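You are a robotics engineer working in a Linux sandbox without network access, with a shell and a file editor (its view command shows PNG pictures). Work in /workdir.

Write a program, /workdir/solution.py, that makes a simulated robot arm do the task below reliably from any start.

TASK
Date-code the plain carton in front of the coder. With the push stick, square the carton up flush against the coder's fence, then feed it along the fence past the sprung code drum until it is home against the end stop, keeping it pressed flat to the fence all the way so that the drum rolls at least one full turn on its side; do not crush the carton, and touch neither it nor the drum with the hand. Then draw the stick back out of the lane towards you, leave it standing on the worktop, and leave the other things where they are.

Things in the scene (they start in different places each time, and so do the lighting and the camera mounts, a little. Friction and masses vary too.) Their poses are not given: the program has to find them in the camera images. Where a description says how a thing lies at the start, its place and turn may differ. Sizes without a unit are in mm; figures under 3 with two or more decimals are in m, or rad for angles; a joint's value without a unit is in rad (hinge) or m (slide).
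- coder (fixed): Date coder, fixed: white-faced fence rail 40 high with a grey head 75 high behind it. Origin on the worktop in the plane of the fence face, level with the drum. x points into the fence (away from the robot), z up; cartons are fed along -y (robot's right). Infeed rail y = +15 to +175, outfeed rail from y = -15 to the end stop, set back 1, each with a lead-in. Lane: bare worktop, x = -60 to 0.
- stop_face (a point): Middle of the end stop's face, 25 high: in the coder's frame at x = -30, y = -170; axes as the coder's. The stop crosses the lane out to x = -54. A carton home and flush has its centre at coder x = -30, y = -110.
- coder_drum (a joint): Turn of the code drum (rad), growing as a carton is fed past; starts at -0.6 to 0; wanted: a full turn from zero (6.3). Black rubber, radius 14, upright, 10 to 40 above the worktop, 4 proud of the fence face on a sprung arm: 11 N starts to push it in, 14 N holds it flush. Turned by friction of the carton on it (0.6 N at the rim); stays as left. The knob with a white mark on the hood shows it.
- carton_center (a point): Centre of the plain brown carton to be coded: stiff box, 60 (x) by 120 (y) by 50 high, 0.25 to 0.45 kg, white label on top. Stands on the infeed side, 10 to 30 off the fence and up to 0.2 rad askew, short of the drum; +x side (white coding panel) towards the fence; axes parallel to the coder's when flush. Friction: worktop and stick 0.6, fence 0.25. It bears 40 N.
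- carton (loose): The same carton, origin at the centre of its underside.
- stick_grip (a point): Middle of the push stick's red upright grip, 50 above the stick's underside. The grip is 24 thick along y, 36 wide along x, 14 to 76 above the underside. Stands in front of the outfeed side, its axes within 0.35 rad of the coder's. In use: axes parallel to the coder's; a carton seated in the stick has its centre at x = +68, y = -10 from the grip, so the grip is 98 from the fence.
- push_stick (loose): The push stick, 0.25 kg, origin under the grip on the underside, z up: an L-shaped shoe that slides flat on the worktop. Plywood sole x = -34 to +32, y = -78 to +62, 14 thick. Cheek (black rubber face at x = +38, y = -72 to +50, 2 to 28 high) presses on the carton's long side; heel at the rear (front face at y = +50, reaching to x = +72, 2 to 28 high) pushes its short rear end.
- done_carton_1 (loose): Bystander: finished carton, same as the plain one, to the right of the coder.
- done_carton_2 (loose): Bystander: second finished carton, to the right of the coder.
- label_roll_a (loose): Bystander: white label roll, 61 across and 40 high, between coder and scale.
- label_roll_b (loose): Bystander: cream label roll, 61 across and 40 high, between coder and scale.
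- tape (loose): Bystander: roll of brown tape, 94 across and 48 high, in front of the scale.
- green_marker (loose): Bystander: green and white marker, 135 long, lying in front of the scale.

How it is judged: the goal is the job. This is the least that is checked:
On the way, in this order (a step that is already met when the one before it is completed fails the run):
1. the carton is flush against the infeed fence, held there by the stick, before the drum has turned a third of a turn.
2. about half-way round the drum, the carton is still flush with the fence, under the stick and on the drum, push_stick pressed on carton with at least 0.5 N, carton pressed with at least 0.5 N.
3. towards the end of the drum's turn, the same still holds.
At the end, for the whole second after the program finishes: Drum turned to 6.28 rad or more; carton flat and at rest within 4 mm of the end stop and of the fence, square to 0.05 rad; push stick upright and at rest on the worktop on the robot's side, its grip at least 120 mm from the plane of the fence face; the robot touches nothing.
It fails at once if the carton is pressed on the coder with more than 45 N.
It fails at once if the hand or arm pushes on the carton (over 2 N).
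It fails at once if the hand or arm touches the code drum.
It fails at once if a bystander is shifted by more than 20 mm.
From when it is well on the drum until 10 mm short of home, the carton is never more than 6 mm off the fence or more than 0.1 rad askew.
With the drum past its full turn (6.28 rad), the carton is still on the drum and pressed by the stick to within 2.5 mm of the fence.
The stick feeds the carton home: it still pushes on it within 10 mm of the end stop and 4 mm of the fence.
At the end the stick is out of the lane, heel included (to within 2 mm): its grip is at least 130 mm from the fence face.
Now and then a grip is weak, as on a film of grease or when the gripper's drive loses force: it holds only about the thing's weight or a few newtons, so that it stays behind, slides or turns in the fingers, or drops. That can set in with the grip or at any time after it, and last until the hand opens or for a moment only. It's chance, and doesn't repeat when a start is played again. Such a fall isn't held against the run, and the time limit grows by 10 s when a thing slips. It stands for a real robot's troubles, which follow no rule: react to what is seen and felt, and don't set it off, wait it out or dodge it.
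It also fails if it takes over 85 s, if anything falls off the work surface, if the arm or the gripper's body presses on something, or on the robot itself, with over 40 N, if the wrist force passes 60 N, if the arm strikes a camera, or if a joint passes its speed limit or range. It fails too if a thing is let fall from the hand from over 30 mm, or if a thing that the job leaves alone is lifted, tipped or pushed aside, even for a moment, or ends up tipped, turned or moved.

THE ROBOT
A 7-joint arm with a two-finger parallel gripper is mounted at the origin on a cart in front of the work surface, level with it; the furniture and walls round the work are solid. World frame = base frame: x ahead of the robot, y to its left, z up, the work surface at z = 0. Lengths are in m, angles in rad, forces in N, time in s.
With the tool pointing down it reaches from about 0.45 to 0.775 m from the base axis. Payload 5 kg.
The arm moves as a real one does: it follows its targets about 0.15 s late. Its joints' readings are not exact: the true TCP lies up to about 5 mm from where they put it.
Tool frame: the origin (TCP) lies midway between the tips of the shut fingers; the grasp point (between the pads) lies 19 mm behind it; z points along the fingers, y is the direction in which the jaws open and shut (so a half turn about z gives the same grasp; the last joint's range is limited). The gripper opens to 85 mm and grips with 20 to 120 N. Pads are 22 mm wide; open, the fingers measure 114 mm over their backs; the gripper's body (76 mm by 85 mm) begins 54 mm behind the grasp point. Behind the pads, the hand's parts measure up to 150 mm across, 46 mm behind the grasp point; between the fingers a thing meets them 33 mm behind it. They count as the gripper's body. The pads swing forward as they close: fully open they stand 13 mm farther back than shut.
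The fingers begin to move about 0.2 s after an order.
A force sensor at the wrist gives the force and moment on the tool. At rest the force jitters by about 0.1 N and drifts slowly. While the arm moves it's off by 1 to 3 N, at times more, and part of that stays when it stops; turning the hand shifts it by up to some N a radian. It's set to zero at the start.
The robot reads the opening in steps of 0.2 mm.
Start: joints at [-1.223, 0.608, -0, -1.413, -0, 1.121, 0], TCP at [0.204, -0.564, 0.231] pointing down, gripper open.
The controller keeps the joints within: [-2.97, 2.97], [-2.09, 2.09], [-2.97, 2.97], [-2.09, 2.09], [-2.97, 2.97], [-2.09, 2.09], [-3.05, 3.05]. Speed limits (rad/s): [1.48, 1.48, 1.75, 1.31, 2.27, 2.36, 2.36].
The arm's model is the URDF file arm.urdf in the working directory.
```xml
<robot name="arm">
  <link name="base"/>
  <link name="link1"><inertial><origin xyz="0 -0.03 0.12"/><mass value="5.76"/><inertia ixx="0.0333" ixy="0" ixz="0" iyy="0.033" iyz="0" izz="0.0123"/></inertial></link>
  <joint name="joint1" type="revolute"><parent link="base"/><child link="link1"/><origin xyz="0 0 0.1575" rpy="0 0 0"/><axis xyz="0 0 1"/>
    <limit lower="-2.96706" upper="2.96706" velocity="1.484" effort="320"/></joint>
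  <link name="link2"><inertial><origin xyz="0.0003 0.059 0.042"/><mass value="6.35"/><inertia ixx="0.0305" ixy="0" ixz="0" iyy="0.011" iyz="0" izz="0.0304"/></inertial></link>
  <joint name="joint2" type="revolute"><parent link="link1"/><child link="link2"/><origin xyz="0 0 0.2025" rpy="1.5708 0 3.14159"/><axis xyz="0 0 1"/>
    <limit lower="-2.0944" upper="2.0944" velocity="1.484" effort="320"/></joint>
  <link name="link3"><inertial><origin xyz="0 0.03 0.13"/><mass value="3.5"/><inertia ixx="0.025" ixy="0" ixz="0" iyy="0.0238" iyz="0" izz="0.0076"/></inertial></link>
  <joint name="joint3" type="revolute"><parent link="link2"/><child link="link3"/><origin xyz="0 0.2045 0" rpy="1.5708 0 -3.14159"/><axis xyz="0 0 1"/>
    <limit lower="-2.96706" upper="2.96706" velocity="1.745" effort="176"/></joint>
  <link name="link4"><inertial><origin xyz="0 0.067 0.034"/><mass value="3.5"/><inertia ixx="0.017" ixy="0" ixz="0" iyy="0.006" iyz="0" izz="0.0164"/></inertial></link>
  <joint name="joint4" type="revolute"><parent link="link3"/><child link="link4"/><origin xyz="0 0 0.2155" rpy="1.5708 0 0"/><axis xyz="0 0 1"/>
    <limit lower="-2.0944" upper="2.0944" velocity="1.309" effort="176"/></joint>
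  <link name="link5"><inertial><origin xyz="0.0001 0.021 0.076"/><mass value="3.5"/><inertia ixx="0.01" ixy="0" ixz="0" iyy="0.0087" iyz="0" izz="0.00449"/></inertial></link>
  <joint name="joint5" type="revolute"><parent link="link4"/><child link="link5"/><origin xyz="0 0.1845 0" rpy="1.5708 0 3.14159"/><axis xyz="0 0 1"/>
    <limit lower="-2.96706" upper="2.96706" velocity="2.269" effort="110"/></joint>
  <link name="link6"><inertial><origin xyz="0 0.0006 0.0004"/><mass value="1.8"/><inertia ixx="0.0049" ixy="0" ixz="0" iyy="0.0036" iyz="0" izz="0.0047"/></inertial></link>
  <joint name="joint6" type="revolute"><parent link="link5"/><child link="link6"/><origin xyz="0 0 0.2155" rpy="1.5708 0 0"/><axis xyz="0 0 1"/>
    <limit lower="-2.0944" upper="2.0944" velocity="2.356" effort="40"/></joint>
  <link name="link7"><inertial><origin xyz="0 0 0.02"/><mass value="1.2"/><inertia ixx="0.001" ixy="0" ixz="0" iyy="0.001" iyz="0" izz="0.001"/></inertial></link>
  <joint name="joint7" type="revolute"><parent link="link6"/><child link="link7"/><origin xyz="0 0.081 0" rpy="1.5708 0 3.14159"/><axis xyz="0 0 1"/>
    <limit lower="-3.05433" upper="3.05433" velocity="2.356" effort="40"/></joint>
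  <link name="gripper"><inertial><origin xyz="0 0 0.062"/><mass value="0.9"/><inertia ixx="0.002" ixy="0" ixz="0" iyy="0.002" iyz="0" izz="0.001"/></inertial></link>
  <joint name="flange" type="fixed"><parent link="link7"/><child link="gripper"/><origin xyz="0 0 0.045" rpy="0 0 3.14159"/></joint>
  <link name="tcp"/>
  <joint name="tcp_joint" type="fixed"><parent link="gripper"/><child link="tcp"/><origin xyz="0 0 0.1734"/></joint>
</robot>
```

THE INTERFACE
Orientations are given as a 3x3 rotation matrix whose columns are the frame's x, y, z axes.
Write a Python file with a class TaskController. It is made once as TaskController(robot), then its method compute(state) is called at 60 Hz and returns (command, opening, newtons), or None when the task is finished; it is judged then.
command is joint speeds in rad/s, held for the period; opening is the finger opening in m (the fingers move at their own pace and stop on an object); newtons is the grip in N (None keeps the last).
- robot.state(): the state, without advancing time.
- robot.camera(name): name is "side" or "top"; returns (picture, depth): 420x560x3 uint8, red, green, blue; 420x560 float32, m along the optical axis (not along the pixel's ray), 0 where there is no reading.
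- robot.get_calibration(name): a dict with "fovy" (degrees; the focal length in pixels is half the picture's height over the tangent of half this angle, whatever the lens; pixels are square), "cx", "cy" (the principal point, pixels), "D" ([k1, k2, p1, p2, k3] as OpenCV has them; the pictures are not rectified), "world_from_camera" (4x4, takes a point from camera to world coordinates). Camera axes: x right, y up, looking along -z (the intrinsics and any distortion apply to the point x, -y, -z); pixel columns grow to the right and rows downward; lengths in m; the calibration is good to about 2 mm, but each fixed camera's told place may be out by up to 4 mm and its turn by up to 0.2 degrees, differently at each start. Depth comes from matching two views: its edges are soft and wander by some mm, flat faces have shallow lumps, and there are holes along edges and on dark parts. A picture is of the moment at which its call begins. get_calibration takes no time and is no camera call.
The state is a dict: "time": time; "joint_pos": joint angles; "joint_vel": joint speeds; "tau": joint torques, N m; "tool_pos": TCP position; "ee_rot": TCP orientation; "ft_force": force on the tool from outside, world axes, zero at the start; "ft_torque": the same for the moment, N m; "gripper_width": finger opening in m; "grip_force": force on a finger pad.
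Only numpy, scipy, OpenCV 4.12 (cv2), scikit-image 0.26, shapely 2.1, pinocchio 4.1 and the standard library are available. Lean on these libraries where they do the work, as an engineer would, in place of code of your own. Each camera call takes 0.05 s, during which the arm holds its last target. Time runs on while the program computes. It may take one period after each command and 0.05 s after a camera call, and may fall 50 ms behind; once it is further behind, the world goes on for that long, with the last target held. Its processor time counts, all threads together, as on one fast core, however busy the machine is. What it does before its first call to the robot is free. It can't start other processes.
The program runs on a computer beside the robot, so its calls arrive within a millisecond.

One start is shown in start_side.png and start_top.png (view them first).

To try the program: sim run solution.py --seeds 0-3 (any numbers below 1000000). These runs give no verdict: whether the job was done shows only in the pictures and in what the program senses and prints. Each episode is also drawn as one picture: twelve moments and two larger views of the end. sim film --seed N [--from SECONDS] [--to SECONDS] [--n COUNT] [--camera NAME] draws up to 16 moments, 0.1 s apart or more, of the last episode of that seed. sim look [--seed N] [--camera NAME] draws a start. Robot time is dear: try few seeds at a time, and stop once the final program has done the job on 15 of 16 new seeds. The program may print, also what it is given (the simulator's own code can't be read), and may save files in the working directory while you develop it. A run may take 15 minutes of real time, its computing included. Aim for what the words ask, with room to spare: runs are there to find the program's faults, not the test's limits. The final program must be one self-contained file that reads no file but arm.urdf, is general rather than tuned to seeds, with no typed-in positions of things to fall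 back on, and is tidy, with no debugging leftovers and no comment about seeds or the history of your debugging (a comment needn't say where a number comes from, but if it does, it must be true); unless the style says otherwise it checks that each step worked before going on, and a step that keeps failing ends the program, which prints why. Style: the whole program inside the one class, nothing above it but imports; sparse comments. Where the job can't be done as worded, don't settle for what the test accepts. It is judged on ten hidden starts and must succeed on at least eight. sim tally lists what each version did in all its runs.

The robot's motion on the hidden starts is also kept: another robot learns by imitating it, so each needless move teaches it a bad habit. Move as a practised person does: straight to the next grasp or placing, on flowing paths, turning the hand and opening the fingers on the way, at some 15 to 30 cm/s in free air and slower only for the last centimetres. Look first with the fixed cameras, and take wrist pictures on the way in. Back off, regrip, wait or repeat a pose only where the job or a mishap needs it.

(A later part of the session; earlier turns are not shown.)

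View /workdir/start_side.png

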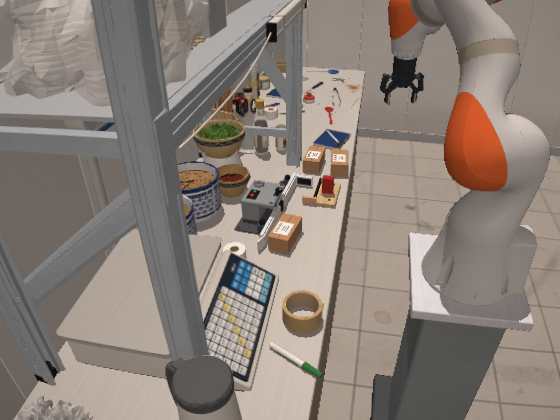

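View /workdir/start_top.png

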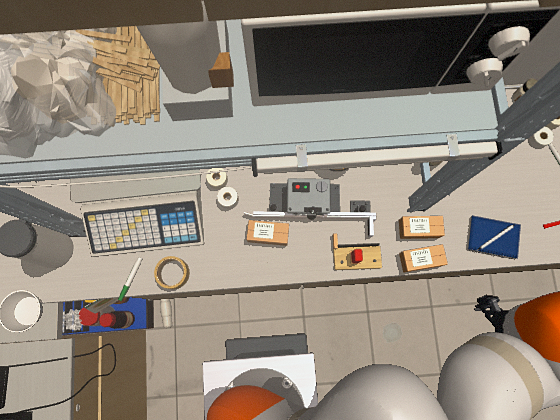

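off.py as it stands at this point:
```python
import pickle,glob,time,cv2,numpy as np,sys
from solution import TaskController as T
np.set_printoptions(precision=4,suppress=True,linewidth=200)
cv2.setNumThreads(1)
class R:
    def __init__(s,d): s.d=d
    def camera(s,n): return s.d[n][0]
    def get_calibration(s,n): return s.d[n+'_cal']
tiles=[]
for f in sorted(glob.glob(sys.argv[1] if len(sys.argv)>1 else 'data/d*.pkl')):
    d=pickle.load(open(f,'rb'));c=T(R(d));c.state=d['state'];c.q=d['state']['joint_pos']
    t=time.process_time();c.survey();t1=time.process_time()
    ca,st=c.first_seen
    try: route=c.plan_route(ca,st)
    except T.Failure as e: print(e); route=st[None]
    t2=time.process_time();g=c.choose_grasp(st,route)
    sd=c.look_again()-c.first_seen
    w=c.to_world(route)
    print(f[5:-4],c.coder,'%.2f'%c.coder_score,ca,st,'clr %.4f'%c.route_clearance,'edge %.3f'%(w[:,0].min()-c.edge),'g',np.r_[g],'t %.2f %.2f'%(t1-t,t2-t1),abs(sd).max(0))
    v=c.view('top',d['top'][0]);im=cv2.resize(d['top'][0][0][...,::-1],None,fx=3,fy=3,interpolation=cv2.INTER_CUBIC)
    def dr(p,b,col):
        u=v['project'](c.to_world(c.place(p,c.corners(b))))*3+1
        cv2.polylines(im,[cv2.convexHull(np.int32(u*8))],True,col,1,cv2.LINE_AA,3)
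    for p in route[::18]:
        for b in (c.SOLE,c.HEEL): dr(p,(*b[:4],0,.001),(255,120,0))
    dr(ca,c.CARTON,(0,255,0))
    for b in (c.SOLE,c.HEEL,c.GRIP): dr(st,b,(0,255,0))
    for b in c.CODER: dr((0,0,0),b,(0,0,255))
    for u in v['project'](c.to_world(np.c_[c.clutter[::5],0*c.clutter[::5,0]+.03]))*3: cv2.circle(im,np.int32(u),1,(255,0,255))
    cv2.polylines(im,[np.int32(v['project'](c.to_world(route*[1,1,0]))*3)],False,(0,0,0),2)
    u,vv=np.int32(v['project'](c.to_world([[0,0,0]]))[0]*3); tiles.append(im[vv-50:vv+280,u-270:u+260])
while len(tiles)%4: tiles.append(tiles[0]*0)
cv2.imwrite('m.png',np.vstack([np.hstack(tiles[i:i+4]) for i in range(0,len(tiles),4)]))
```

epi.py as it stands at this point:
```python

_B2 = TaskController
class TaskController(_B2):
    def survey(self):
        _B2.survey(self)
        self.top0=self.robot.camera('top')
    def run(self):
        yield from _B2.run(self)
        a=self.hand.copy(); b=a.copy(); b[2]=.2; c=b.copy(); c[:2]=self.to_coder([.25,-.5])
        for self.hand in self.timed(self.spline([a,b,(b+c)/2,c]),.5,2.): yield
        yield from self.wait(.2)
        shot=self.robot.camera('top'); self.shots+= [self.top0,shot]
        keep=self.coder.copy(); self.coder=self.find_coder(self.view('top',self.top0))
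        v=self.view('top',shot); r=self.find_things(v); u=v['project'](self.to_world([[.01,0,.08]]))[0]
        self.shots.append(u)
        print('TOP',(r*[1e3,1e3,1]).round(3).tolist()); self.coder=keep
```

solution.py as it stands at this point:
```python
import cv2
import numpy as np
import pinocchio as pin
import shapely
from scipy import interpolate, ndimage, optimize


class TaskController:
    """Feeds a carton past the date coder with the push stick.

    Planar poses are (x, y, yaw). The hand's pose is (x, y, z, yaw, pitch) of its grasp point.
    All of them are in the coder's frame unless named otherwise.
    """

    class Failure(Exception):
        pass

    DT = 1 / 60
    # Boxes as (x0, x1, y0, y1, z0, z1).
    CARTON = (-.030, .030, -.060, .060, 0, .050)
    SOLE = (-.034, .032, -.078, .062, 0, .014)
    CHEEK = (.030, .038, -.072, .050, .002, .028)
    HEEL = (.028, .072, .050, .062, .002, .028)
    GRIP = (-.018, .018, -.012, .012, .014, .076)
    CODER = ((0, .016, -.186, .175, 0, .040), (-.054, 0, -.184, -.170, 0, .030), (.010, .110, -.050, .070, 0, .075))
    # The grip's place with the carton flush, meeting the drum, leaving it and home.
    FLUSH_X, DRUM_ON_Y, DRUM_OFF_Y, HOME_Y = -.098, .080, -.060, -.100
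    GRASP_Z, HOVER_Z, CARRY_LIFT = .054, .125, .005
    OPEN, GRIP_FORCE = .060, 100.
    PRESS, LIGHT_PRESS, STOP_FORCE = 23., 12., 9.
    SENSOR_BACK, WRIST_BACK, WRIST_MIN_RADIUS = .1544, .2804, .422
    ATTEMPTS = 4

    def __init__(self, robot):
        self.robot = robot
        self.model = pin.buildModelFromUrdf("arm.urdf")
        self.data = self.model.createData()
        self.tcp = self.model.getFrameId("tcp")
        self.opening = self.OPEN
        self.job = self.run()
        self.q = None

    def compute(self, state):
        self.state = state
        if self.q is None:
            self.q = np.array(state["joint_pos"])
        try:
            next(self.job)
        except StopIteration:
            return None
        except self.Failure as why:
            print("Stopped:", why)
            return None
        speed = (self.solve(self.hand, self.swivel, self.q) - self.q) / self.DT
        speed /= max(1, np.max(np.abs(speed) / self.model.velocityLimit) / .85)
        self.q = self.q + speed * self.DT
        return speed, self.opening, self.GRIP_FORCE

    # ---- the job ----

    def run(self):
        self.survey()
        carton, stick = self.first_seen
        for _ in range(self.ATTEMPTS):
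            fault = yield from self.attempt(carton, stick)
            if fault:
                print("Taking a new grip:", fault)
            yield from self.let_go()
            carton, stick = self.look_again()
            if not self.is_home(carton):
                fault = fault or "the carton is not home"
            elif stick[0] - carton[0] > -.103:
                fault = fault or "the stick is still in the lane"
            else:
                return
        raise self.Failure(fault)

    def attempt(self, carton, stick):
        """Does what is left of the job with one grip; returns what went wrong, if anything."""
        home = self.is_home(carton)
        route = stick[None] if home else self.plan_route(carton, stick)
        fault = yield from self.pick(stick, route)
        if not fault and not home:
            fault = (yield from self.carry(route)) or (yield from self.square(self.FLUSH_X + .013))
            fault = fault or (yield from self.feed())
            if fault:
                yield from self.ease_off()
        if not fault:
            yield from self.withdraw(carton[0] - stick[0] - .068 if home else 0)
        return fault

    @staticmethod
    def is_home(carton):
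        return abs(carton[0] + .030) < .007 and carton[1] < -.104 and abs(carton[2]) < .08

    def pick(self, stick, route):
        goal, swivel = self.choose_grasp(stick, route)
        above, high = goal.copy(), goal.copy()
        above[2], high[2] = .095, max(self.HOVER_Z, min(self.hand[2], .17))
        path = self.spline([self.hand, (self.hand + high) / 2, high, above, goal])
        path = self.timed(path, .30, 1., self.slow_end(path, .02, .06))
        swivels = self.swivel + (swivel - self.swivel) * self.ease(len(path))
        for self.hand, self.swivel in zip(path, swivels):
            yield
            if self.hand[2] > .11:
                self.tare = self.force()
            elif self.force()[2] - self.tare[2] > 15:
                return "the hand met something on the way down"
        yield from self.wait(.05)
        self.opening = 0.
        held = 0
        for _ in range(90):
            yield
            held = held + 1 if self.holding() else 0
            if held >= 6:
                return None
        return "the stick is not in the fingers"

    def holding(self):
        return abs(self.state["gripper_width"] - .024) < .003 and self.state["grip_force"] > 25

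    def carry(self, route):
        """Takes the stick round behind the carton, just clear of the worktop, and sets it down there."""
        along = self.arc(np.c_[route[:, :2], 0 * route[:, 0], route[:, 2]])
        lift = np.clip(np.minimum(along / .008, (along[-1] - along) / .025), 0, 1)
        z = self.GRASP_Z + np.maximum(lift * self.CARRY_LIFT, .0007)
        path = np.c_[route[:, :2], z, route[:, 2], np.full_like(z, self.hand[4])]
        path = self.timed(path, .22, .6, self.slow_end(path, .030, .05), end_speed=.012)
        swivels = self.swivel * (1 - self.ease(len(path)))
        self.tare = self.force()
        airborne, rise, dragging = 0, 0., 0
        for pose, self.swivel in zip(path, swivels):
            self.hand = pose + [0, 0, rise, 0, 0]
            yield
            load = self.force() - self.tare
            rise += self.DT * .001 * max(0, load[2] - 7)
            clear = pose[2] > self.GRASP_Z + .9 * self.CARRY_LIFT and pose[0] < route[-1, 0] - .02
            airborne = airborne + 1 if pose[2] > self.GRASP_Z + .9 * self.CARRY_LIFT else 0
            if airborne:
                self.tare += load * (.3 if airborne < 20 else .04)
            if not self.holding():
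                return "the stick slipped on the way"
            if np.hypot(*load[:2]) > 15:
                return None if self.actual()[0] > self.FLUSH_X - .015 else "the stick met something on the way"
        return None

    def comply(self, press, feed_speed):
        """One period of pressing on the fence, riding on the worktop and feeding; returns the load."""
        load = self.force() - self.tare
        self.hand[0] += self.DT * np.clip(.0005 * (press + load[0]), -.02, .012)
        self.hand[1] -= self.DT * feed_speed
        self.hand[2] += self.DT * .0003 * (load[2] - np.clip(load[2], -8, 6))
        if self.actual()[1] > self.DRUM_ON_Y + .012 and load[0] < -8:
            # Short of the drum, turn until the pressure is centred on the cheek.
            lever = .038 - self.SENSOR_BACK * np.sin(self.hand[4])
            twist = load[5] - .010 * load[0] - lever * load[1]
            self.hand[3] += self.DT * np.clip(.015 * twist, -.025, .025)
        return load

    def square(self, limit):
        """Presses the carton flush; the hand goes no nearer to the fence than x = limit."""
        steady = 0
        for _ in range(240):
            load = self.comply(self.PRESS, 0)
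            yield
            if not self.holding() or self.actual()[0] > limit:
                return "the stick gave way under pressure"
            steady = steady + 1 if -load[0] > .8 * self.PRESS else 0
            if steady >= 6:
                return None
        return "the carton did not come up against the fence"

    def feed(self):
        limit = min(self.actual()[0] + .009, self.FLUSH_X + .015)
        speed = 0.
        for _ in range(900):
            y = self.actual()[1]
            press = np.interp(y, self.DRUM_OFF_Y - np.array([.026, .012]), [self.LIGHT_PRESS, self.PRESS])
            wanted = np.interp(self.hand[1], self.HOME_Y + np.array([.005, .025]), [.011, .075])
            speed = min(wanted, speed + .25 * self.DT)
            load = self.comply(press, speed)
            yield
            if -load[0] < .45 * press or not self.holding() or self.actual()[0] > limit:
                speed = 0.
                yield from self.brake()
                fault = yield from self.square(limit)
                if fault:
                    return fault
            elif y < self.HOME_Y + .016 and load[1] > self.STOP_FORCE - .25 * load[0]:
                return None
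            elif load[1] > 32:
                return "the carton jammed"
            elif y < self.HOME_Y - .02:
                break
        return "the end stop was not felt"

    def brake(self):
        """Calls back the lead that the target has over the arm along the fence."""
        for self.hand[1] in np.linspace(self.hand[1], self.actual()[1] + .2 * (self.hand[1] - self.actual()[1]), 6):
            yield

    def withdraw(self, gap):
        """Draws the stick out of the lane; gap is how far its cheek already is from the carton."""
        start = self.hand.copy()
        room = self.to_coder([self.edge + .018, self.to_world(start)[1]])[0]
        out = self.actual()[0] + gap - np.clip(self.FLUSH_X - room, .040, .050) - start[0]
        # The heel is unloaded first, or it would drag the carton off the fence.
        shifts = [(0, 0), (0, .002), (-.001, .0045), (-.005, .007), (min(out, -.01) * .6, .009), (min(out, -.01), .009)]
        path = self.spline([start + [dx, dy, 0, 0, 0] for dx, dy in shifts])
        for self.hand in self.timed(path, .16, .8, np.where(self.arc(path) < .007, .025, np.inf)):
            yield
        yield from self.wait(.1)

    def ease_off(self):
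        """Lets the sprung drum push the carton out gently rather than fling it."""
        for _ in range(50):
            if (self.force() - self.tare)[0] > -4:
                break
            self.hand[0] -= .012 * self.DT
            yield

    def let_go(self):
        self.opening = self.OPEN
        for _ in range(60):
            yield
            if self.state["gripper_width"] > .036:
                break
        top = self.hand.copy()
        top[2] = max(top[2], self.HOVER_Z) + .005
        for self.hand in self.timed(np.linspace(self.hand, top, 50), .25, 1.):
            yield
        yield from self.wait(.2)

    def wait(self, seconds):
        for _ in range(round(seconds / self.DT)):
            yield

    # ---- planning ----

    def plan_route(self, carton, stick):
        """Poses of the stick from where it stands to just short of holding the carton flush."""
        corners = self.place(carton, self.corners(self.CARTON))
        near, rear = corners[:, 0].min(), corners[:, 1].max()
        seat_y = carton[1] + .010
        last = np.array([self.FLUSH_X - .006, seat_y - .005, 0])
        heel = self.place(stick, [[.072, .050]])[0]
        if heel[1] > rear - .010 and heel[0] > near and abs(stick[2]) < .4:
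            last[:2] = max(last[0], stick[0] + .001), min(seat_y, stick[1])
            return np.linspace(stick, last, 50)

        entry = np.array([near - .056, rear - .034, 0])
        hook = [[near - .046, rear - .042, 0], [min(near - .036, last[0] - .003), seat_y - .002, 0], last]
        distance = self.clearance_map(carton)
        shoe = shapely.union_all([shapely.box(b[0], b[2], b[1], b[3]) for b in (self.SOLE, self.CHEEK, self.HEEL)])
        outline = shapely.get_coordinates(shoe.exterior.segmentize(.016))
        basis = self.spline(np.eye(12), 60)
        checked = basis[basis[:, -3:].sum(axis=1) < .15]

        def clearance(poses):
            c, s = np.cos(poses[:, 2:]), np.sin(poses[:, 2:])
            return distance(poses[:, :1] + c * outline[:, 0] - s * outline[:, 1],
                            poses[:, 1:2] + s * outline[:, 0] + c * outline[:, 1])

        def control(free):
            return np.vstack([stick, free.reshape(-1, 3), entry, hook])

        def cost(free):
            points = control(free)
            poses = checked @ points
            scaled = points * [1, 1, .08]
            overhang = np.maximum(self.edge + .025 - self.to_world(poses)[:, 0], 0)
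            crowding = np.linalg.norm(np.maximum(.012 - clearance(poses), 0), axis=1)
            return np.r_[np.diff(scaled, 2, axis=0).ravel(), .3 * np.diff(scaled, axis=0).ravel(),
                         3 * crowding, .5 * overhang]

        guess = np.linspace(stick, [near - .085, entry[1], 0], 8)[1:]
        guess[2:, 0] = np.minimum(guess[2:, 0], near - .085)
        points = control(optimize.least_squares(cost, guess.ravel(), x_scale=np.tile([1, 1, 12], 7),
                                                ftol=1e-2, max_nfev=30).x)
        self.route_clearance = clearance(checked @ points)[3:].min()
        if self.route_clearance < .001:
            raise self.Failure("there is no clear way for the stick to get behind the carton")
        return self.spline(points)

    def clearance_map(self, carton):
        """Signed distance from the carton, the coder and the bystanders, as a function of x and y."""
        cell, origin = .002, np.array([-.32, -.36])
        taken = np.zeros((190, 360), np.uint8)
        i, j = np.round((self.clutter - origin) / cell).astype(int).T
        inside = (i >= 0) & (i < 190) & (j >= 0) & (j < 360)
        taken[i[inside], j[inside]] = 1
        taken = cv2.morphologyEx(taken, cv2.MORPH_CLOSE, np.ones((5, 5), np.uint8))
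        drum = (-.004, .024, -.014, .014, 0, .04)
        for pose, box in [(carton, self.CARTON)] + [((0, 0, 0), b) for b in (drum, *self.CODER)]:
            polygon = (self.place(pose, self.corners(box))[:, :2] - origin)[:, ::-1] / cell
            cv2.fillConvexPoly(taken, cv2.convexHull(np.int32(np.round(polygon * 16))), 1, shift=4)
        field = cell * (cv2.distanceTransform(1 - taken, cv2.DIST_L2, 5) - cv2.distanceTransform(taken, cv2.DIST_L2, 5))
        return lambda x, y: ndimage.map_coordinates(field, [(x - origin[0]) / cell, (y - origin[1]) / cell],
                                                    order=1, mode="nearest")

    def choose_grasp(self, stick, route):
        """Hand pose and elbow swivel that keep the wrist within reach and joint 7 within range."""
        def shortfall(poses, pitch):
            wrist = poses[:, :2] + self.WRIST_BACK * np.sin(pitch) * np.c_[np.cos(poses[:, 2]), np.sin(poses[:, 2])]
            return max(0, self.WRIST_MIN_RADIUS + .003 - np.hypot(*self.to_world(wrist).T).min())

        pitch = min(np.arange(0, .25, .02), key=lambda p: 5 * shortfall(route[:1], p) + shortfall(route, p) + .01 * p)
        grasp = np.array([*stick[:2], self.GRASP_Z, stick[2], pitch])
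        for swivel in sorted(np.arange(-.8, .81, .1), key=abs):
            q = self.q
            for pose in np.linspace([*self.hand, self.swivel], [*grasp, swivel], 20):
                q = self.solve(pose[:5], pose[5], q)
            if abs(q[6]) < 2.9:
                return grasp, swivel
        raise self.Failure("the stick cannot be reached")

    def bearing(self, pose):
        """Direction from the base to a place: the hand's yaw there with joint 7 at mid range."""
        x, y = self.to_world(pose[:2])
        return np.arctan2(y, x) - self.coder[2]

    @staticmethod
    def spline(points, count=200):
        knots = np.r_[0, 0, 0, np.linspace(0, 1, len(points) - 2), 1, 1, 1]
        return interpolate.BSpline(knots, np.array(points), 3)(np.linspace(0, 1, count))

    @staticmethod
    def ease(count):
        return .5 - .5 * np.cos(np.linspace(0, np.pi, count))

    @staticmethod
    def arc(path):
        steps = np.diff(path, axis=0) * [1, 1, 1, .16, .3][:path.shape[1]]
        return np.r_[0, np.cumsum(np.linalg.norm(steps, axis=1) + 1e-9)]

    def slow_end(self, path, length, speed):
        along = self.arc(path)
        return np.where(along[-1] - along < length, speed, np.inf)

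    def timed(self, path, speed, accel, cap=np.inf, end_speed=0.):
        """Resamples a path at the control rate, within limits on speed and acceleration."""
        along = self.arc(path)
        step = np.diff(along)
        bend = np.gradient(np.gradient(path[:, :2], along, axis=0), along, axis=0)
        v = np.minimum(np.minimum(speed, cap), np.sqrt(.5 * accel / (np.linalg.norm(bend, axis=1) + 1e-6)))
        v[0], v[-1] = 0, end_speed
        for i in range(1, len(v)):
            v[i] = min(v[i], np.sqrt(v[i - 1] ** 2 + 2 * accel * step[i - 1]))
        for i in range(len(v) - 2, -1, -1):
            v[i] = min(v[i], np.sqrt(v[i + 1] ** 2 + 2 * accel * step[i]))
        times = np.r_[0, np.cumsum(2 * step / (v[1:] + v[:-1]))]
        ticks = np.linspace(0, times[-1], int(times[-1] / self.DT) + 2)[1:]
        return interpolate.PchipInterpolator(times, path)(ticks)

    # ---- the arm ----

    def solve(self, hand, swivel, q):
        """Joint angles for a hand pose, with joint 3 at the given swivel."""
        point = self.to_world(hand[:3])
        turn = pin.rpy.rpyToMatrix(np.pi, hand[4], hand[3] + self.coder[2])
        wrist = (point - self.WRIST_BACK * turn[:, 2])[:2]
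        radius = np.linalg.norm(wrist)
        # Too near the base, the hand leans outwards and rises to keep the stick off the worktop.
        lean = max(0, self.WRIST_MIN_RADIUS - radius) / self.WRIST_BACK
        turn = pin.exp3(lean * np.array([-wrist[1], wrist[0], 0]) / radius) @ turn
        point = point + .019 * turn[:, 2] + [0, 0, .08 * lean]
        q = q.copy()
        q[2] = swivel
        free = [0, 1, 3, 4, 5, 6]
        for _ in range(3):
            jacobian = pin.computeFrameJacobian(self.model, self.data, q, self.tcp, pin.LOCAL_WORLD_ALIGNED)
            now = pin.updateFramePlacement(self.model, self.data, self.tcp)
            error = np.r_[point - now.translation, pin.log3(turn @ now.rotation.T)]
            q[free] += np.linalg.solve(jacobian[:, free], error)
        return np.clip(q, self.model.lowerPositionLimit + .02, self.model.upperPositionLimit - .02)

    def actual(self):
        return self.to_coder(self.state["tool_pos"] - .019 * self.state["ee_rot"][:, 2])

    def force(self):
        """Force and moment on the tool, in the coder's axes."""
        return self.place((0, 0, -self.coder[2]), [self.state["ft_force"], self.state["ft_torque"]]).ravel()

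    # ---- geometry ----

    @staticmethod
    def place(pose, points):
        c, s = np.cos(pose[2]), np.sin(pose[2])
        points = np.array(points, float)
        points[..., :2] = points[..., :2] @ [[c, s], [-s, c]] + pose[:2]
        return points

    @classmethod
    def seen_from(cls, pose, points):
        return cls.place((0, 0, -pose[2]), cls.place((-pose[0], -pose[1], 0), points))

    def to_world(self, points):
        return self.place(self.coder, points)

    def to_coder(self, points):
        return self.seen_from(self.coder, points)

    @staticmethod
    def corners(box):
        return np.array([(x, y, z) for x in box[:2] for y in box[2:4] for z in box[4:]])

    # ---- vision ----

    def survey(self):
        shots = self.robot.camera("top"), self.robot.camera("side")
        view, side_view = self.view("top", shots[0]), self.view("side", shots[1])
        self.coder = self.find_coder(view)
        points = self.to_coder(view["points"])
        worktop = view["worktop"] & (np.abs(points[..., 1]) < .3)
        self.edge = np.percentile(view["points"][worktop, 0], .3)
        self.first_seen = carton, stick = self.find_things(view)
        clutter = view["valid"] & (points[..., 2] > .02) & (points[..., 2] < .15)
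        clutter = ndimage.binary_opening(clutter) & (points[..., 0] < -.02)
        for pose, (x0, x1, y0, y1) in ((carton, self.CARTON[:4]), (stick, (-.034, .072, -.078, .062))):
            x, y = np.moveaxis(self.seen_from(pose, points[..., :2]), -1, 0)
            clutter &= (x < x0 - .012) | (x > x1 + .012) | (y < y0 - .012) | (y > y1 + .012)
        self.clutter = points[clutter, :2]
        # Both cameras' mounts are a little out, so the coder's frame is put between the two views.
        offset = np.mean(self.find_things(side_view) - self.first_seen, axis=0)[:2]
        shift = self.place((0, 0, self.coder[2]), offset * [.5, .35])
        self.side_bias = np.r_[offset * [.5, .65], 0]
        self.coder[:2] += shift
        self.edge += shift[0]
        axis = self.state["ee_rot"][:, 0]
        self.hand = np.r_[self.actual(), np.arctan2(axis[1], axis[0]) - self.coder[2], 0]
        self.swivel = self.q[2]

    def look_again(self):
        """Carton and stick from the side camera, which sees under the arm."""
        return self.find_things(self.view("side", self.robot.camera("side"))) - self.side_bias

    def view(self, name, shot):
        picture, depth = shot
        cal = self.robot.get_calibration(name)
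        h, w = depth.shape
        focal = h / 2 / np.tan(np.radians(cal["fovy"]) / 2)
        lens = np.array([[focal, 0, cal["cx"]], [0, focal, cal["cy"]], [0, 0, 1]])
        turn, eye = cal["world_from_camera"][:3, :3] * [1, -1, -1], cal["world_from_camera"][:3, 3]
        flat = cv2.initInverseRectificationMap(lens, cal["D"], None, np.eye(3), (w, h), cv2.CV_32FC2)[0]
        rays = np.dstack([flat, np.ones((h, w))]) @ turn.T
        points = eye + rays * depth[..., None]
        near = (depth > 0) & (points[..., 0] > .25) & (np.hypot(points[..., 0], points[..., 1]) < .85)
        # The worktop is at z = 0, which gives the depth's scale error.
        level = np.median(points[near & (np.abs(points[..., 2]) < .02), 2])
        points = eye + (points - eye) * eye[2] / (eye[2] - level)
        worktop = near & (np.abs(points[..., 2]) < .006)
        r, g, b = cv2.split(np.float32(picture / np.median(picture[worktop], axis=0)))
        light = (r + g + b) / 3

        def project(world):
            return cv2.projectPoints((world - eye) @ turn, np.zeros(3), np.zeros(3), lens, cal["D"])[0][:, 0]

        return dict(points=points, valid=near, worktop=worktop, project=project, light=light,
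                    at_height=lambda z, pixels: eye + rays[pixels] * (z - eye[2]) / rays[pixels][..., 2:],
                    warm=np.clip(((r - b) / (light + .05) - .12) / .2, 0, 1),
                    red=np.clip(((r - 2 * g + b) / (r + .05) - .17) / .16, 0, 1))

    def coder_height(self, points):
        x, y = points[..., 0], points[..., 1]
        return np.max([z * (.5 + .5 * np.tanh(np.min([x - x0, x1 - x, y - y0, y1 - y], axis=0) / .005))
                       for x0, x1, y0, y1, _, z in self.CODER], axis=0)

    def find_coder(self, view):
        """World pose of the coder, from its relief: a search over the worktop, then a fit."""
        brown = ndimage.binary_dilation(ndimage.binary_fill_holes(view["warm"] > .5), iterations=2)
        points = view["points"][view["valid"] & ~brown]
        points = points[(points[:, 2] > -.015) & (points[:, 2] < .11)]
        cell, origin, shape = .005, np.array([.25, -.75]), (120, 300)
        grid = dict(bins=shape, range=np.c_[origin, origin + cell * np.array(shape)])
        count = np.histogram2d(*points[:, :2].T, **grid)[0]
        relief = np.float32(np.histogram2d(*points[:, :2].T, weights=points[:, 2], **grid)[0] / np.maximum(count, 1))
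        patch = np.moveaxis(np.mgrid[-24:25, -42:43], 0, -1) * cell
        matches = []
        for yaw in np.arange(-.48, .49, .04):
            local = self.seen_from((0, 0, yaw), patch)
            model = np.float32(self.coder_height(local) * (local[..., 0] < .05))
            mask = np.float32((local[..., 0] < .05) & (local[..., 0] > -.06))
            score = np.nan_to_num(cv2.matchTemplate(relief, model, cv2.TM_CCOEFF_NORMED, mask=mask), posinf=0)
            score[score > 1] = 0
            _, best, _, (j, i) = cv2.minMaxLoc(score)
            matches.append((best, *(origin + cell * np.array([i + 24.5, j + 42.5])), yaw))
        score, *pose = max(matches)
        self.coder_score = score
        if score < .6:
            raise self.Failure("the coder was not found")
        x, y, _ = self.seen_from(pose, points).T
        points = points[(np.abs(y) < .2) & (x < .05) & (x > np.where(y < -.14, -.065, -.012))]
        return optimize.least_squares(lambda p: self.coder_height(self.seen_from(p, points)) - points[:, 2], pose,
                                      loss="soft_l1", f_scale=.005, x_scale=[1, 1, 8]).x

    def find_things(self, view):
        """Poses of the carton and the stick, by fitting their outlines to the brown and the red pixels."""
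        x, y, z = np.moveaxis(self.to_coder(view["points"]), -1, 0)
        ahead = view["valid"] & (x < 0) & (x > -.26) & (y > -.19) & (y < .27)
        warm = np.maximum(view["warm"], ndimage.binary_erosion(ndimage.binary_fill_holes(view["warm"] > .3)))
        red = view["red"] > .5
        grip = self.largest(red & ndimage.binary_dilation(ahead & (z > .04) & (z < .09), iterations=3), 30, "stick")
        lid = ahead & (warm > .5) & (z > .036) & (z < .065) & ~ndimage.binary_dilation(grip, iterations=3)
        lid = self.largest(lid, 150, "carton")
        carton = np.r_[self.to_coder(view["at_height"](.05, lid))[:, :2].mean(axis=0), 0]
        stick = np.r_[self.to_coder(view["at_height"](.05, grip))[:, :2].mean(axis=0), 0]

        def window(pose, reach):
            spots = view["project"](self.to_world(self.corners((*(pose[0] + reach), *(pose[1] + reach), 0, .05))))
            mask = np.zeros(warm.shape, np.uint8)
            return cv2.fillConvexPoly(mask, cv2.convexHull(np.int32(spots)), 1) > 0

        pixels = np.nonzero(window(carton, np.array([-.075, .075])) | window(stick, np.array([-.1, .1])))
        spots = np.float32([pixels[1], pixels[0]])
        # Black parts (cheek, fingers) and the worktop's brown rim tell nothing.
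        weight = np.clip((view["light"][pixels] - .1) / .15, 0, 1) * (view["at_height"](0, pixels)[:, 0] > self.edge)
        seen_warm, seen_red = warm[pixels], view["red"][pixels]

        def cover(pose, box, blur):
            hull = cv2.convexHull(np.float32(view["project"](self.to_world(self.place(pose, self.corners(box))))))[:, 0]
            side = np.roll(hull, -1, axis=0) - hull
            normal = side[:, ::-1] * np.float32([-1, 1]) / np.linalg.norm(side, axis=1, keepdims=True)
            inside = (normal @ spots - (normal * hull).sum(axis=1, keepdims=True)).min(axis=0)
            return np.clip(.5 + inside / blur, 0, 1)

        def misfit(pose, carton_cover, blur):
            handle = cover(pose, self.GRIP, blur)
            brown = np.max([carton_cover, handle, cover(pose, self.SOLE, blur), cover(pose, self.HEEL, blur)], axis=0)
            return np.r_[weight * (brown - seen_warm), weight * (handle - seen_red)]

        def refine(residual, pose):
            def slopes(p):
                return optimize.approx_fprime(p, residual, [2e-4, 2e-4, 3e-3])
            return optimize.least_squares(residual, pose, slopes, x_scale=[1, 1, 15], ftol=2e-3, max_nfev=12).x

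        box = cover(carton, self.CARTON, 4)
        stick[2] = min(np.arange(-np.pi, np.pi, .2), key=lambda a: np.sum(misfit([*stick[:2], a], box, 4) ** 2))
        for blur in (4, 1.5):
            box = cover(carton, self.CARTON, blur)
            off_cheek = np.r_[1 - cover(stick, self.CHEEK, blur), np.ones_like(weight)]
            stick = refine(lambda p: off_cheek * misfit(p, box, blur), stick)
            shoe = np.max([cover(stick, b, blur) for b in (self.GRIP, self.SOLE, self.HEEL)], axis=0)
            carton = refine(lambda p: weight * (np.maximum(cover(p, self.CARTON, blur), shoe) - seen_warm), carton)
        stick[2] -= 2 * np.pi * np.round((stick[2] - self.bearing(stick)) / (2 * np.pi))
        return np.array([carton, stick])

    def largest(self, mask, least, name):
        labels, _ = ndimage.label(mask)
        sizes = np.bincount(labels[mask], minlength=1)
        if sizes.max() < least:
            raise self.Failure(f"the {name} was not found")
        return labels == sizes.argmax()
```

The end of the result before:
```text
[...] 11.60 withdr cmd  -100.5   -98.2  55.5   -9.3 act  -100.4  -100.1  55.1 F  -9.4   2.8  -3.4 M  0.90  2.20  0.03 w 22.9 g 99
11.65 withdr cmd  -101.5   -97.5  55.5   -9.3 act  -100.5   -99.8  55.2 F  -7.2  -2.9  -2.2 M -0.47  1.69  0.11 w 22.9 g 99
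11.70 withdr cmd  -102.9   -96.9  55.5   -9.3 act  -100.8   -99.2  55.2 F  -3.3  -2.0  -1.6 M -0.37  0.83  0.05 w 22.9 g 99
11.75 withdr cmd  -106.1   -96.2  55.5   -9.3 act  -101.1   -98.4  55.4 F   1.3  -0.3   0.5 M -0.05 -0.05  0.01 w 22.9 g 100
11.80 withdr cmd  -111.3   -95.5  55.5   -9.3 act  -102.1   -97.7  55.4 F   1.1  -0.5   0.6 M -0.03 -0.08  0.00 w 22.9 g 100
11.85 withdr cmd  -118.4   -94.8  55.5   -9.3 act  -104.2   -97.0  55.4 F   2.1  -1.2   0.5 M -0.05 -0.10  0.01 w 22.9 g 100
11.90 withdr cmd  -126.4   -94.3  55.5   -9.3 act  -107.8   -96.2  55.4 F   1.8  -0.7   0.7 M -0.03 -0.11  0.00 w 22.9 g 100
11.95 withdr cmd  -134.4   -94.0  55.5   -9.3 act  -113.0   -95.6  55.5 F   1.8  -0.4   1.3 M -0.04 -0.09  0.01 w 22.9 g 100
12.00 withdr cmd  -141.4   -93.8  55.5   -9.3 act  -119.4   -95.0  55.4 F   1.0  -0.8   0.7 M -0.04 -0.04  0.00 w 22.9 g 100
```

```bash
cd /workdir; python - <<'E'
s=open('solution.py').read()
def rep(a,b):
    global s
    assert a in s,a
    s=s.replace(a,b)
def between(a,b,new):
    global s
    i=s.index(a); j=s.index(b,i); s=s[:i]+new+s[j:]
between("    def run(self","    def pick(self",'''    def run(self):
        carton, stick = self.survey()
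        for attempt in range(self.ATTEMPTS):
            fault = yield from self.attempt(carton, stick)
            yield from self.let_go()
            carton, stick = self.look_again()
            if abs(carton[0] + .030) > .008 or carton[1] > -.102 or abs(carton[2]) > .08:
                self.home = False
            if not self.home:
                fault = fault or "the carton is not home"
            elif carton[0] - stick[0] < .103:
                fault = fault or "the stick is still in the lane"
            else:
                return
            print(f"Attempt {attempt + 1}: {fault}")
        raise self.Failure(fault)

    def attempt(self, carton, stick):
        """Does what is left of the job with one grip; returns what went wrong, if anything."""
        if self.home:
            fault = yield from self.pick(stick[None])
            return fault or (yield from self.withdraw(carton[0] - stick[0] - .068))
        route, seat_y = self.plan_route(carton, stick)
        fault = yield from self.pick(route)
        if fault:
            return fault
        fault = (yield from self.carry(route)) or (yield from self.square(seat_y)) or (yield from self.feed())
        if fault:
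            yield from self.ease_off()
            return fault
        self.home = True
        return (yield from self.withdraw(0))

''')
rep("def pick(self, stick, route):\n        goal, swivel = self.choose_grasp(stick, route)","def pick(self, route):\n        goal, swivel = self.choose_grasp(route)")
rep("""        yield from self.wait(.05)
        self.opening = 0.
""","""        self.tare = self.force()
        self.opening = 0.
""")
rep("def choose_grasp(self, stick, route):","def choose_grasp(self, route):")
rep("""        grasp = np.array([*stick[:2], self.GRASP_Z, stick[2], pitch])""","""        grasp = np.array([*route[0, :2], self.GRASP_Z, route[0, 2], pitch])""")
between("    def carry(self","    def withdraw(self",'''    def carry(self, route):
        """Takes the stick round behind the carton, just clear of the worktop, and sets it down there."""
        along = self.arc(np.insert(route, 2, 0, axis=1))
        lift = np.clip(np.minimum(along / .008, (along[-1] - along) / .025), 0, 1)
        z = np.maximum(self.GRASP_Z + lift * self.CARRY_LIFT, self.RIDE_Z)
        path = np.c_[route[:, :2], z, route[:, 2], np.full_like(z, self.hand[4])]
        path = self.timed(path, .22, .6, self.slow_end(path, .015, .06), end_speed=min(.05, along[-1]))
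        swivels = self.swivel * (1 - self.ease(len(path)))
        rise = 0.
        for pose, self.swivel in zip(path, swivels):
            self.hand = pose + [0, 0, rise, 0, 0]
            yield
            load = self.force() - self.tare
            rise += self.DT * .001 * max(0, load[2] - 8)
            if self.actual()[2] > self.GRASP_Z + .8 * self.CARRY_LIFT + rise:
                self.tare += .08 * load
            if not self.holding() or np.hypot(*load[:2]) > 12:
                yield from self.brake()
                return "the stick met something on the way" if self.holding() else "the stick slipped on the way"
        return None

    def wanted_press(self):
        return np.interp(self.actual()[1], self.DRUM_OFF_Y - np.array([.026, .012]), [self.LIGHT_PRESS, self.PRESS])

    def comply(self):
        """One period of pressing towards the fence and riding on the worktop; returns the load."""
        load = self.force() - self.tare
        self.hand[0] += self.DT * np.clip(.0005 * (self.wanted_press() + load[0]), -.02, .012)
        self.hand[2] += self.DT * .0003 * (load[2] - np.clip(load[2], -8, 6))
        if self.actual()[1] > self.DRUM_ON_Y + .012 and load[0] < -8:
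            # Short of the drum, turn until the pressure is centred on the cheek.
            lever = .038 - self.SENSOR_BACK * np.sin(self.hand[4])
            twist = load[5] - .010 * load[0] - lever * load[1]
            self.hand[3] += self.DT * np.clip(.015 * twist, -.025, .025)
        return load

    def square(self, seat_y):
        """Pushes the carton up to the fence, watching that the stick keeps its place in the fingers."""
        first = offset = self.grip_offset()
        looked_at = self.actual()[0]
        for _ in range(360):
            if offset is None or abs(offset) > .020 or abs(offset - first) > .005:
                yield from self.brake()
                return "the stick slid in the fingers"
            flush = self.FLUSH_X - offset
            load = self.comply()
            if load[0] < -9 or not self.holding() or self.actual()[0] > flush + .002:
                if self.hand[0] > self.actual()[0] + .004:
                    yield from self.brake()
                return (yield from self.press(flush + .009))
            haste = np.clip(5 * (flush - .005 - self.hand[0]), 0, .035)
            self.hand[0] += self.DT * haste
            self.hand[1] += self.DT * (haste + .010) * (seat_y - self.hand[1]) / .014
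            yield
            if looked_at + .012 < self.actual()[0] < flush - .003:
                offset, looked_at = self.grip_offset(), self.actual()[0]
        return "the carton did not come up against the fence"

    def press(self, limit):
        """Builds up the pressure on the fence; the hand goes no nearer to it than x = limit."""
        steady = 0
        for _ in range(180):
            if not self.holding() or self.actual()[0] > limit:
                break
            steady = steady + 1 if -self.comply()[0] > .8 * self.wanted_press() else 0
            yield
            if steady >= 6:
                return None
        return "the stick gave way under pressure"

    def feed(self):
        limit = self.actual()[0] + .009
        speed = 0.
        for _ in range(900):
            wanted = np.interp(self.hand[1], self.HOME_Y + np.array([.007, .028]), [.012, .075])
            speed = min(wanted, speed + .25 * self.DT)
            self.hand[1] -= self.DT * speed
            load = self.comply()
            yield
            x, y, _ = self.actual()
            if -load[0] < .45 * self.wanted_press() or not self.holding() or x > limit:
                speed = 0.
                yield from self.brake()
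                fault = yield from self.press(limit)
                if fault:
                    return fault
            elif y < self.HOME_Y + .016 and load[1] > self.STOP_FORCE - .25 * load[0]:
                return None
            elif load[1] > 30:
                yield from self.brake()
                return "the carton jammed"
            elif y < self.HOME_Y - .02:
                break
        return "the end stop was not felt"

    def brake(self):
        """Calls back most of the lead that the target has over the arm."""
        lead = self.hand[:2] - self.actual()[:2]
        steps = 3 + int(np.linalg.norm(lead) / .003)
        for _ in range(steps):
            self.hand[:2] -= .6 * lead / steps
            yield

''')
between("    def ease_off(self","    def let_go(self",'''    def ease_off(self):
        """Sets the stick down and unloads it slowly, so that the sprung drum does not fling the carton."""
        for _ in range(50):
            load = self.force() - self.tare
            pressing, raised = load[0] < -4, self.hand[2] > self.RIDE_Z + .002 and load[2] < 4
            if not pressing and not raised:
                break
            self.hand[[0, 2]] -= self.DT * np.array([.012 * pressing, .015 * raised])
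            yield

''')
between("    def plan_route(self","        distance = self.clearance_map",'''    def plan_route(self, carton, stick):
        """Poses of the stick from where it stands to behind the carton, and the y at which it is seated."""
        corners = self.place(carton, self.corners(self.CARTON))
        near, rear = corners[:, 0].min(), corners[:, 1].max()
        heel = self.place(stick, [.072, .050])
        if heel[1] > rear - .010 and heel[0] > near and abs(stick[2]) < .4:
            return np.linspace(stick, [min(stick[0], near - .040), stick[1], 0], 50), stick[1]

        # An error in where the fingers take the grip counts for more the further the stick is turned.
        doubt = .006 * abs(np.sin(stick[2] / 2))
        hook = np.array([[near - .062, rear - .033, 0], [near - .053, rear - .035, 0], [near - .046, rear - .041, 0]])
        hook[:, 0] -= doubt
''')
rep("self.spline(np.eye(12), 60)\n        checked = basis[basis[:, -3:].sum(axis=1) < .15]","self.spline(np.eye(11), 60)\n        checked = basis[basis[:, -2:].sum(axis=1) < .3]")
rep("free.reshape(-1, 3), entry, hook","free.reshape(-1, 3), hook")
rep("np.maximum(.012 - clearance(poses), 0)","np.maximum(.012 + .5 * doubt - clearance(poses), 0)")
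rep("[near - .085, entry[1], 0]","[near - .085, hook[0, 1], 0]")
rep("        return self.spline(points)\n","        return self.spline(points), carton[1] + .005\n")
rep("GRASP_Z, HOVER_Z, CARRY_LIFT = .054, .125, .005","GRASP_Z, RIDE_Z, HOVER_Z, CARRY_LIFT = .054, .0547, .125, .005")
rep("        self.q = None\n","        self.q = None\n        self.home = False\n")
rep(".040, .050) - start[0]",".042, .050) - start[0]")
rep("self.first_seen = carton, stick = self.find_things(view)","carton, stick = self.find_things(view)")
rep("self.find_things(side_view) - self.first_seen","self.find_things(side_view) - [carton, stick]")
rep("""        self.swivel = self.q[2]
""","""        self.swivel = self.q[2]
        self.side_view = side_view
        return carton, stick
""")
rep("""    def view(self, name""","""    def grip_offset(self):
        \"\"\"How far towards the fence the grip is from the hand, by its red foot below the fingers.\"\"\"
        x, y, _ = self.actual()
        across, heights = np.meshgrid(np.arange(-.05, .0501, .001), np.arange(.008, .027, .004))
        spots = np.stack([x + across, np.full_like(across, y), heights], axis=-1) + self.side_bias
        pixels = np.float32(self.side_view["project"](self.to_world(spots.reshape(-1, 3)))).reshape(*across.shape, 2)
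        colours = cv2.remap(self.robot.camera("side")[0], pixels, None, cv2.INTER_LINEAR)
        redness = self.redness(colours / self.side_view["white"]).max(axis=0)
        red = redness > max(.15, .5 * redness.max())
        return across[0, red].mean() if 20 < red.sum() < 55 else None

    @staticmethod
    def redness(colours):
        return colours @ [1, -2, 1] / (colours[..., 0] + .05)

    def view(self, name""")
rep("""        r, g, b = cv2.split(np.float32(picture / np.median(picture[worktop], axis=0)))
        light = (r + g + b) / 3
""","""        white = np.median(picture[worktop], axis=0)
        colours = picture / white
        light = colours @ np.full(3, 1 / 3)
""")
rep("project=project, light=light,","project=project, white=white, light=light,")
rep("((r - b) / (light + .05) - .12)","(colours @ [1, 0, -1] / (light + .05) - .12)")
rep("((r - 2 * g + b) / (r + .05) - .17)","(self.redness(colours) - .17)")
open('solution.py','w').write(s)
s=open('off.py').read()
rep("c.survey()","c.first_seen=np.array(c.survey())")
rep("route=c.plan_route(ca,st)","route=c.plan_route(ca,st)[0]")
rep("choose_grasp(st,route)","choose_grasp(route)")
rep("    w=c.to_world(route)","    w=c.to_world(route);c.actual=lambda:np.r_[st[:2],0];print('%.4f'%c.grip_offset(),end=' ')")
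open('off.py','w').write(s)
s=open('devtail.py').read()
s+='''    def survey(self):
        r=_Base.survey(self); self.first_seen=np.array(r); return r
    def grip_offset(self):
        r=_Base.grip_offset(self); print('grip t=%.2f x=%.1f off'%(self.state['time'],self.actual()[0]*1e3), r and round(r*1e3,1),end='; '); return r
'''
open('devtail.py','w').write(s)
s=open('epi.py').read()
rep("        _B2.survey(self)\n        self.top0=self.robot.camera('top')","        r=_B2.survey(self)\n        self.top0=self.robot.camera('top'); return r")
open('epi.py','w').write(s)
E
export OMP_NUM_THREADS=1 OPENBLAS_NUM_THREADS=1; python off.py | cut -c1-14,95-240
```

View /workdir/m.png

```text
0.0000 d0 [ 0.lr 0.0106 edge 0.010 g [-0.1349 -0.1338  0.054  -0.0723  0.22   -0.    ] t 0.75 0.15 [0.0001 0.0013 0.0203]
0.0005 d1 [ 0.lr 0.0115 edge 0.033 g [-0.1307 -0.0985  0.054  -0.0974  0.12   -0.    ] t 0.74 0.07 [0.0008 0.0007 0.0351]
0.0005 d10 [ 0clr 0.0140 edge 0.036 g [-0.1433  0.0118  0.054  -3.0005  0.14   -0.    ] t 0.72 0.07 [0.0003 0.0015 0.0366]
0.0005 d11 [ 0clr 0.0108 edge 0.019 g [-0.101  -0.053   0.054   0.0971  0.16   -0.    ] t 0.82 0.18 [0.0004 0.     0.0188]
0.0000 d14 [ 0clr 0.0104 edge 0.007 g [-0.1242 -0.0462  0.054  -0.2598  0.22   -0.    ] t 0.70 0.12 [0.0005 0.0006 0.0402]
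0.0003 d17 [ 0clr 0.0115 edge 0.038 g [-0.1263 -0.0578  0.054  -0.3809  0.08   -0.    ] t 0.67 0.07 [0.0002 0.0009 0.0274]
0.0005 d2 [ 0.lr 0.0117 edge 0.023 g [-0.1379 -0.1413  0.054  -0.0635  0.14   -0.    ] t 0.78 0.03 [0.001  0.0013 0.0322]
0.0000 d20 [ 0clr 0.0103 edge 0.013 g [-0.1295 -0.1097  0.054  -0.1037  0.2    -0.    ] t 0.74 0.09 [0.     0.0006 0.0206]
0.0005 d22 [ 0clr 0.0104 edge 0.013 g [-0.1385 -0.1095  0.054  -0.2402  0.2    -0.    ] t 0.83 0.18 [0.0009 0.0011 0.0741]
0.0010 d23 [ 0clr 0.0117 edge 0.023 g [-0.1327 -0.1216  0.054  -0.057   0.14   -0.    ] t 0.78 0.06 [0.001  0.0002 0.0238]
-0.0005 d25 [  clr 0.0110 edge 0.021 g [-0.1351 -0.1585  0.054   0.171   0.2    -0.    ] t 0.67 0.12 [0.0004 0.0008 0.0205]
0.0000 d3 [ 0.lr 0.0107 edge 0.019 g [-0.1322 -0.1126  0.054  -0.0325  0.16   -0.    ] t 0.66 0.16 [0.0005 0.0022 0.0309]
0.0005 d33 [ 0clr 0.0113 edge 0.027 g [-0.1312 -0.0925  0.054  -0.0614  0.14   -0.    ] t 0.69 0.06 [0.0005 0.0002 0.0339]
0.0010 d4 [ 0.lr 0.0197 edge 0.042 g [-0.1393 -0.0831  0.054   1.4212  0.08   -0.    ] t 0.68 0.01 [0.0004 0.0012 0.0218]
0.0000 d44 [ 0clr 0.0109 edge 0.015 g [-0.1321 -0.094   0.054  -0.0576  0.18   -0.    ] t 0.70 0.14 [0.0002 0.0017 0.0142]
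0.0010 d5 [ 0.lr 0.0118 edge 0.004 g [-0.1263 -0.0562  0.054  -2.5642  0.2    -0.    ] t 0.66 0.06 [0.0004 0.0002 0.0285]
```

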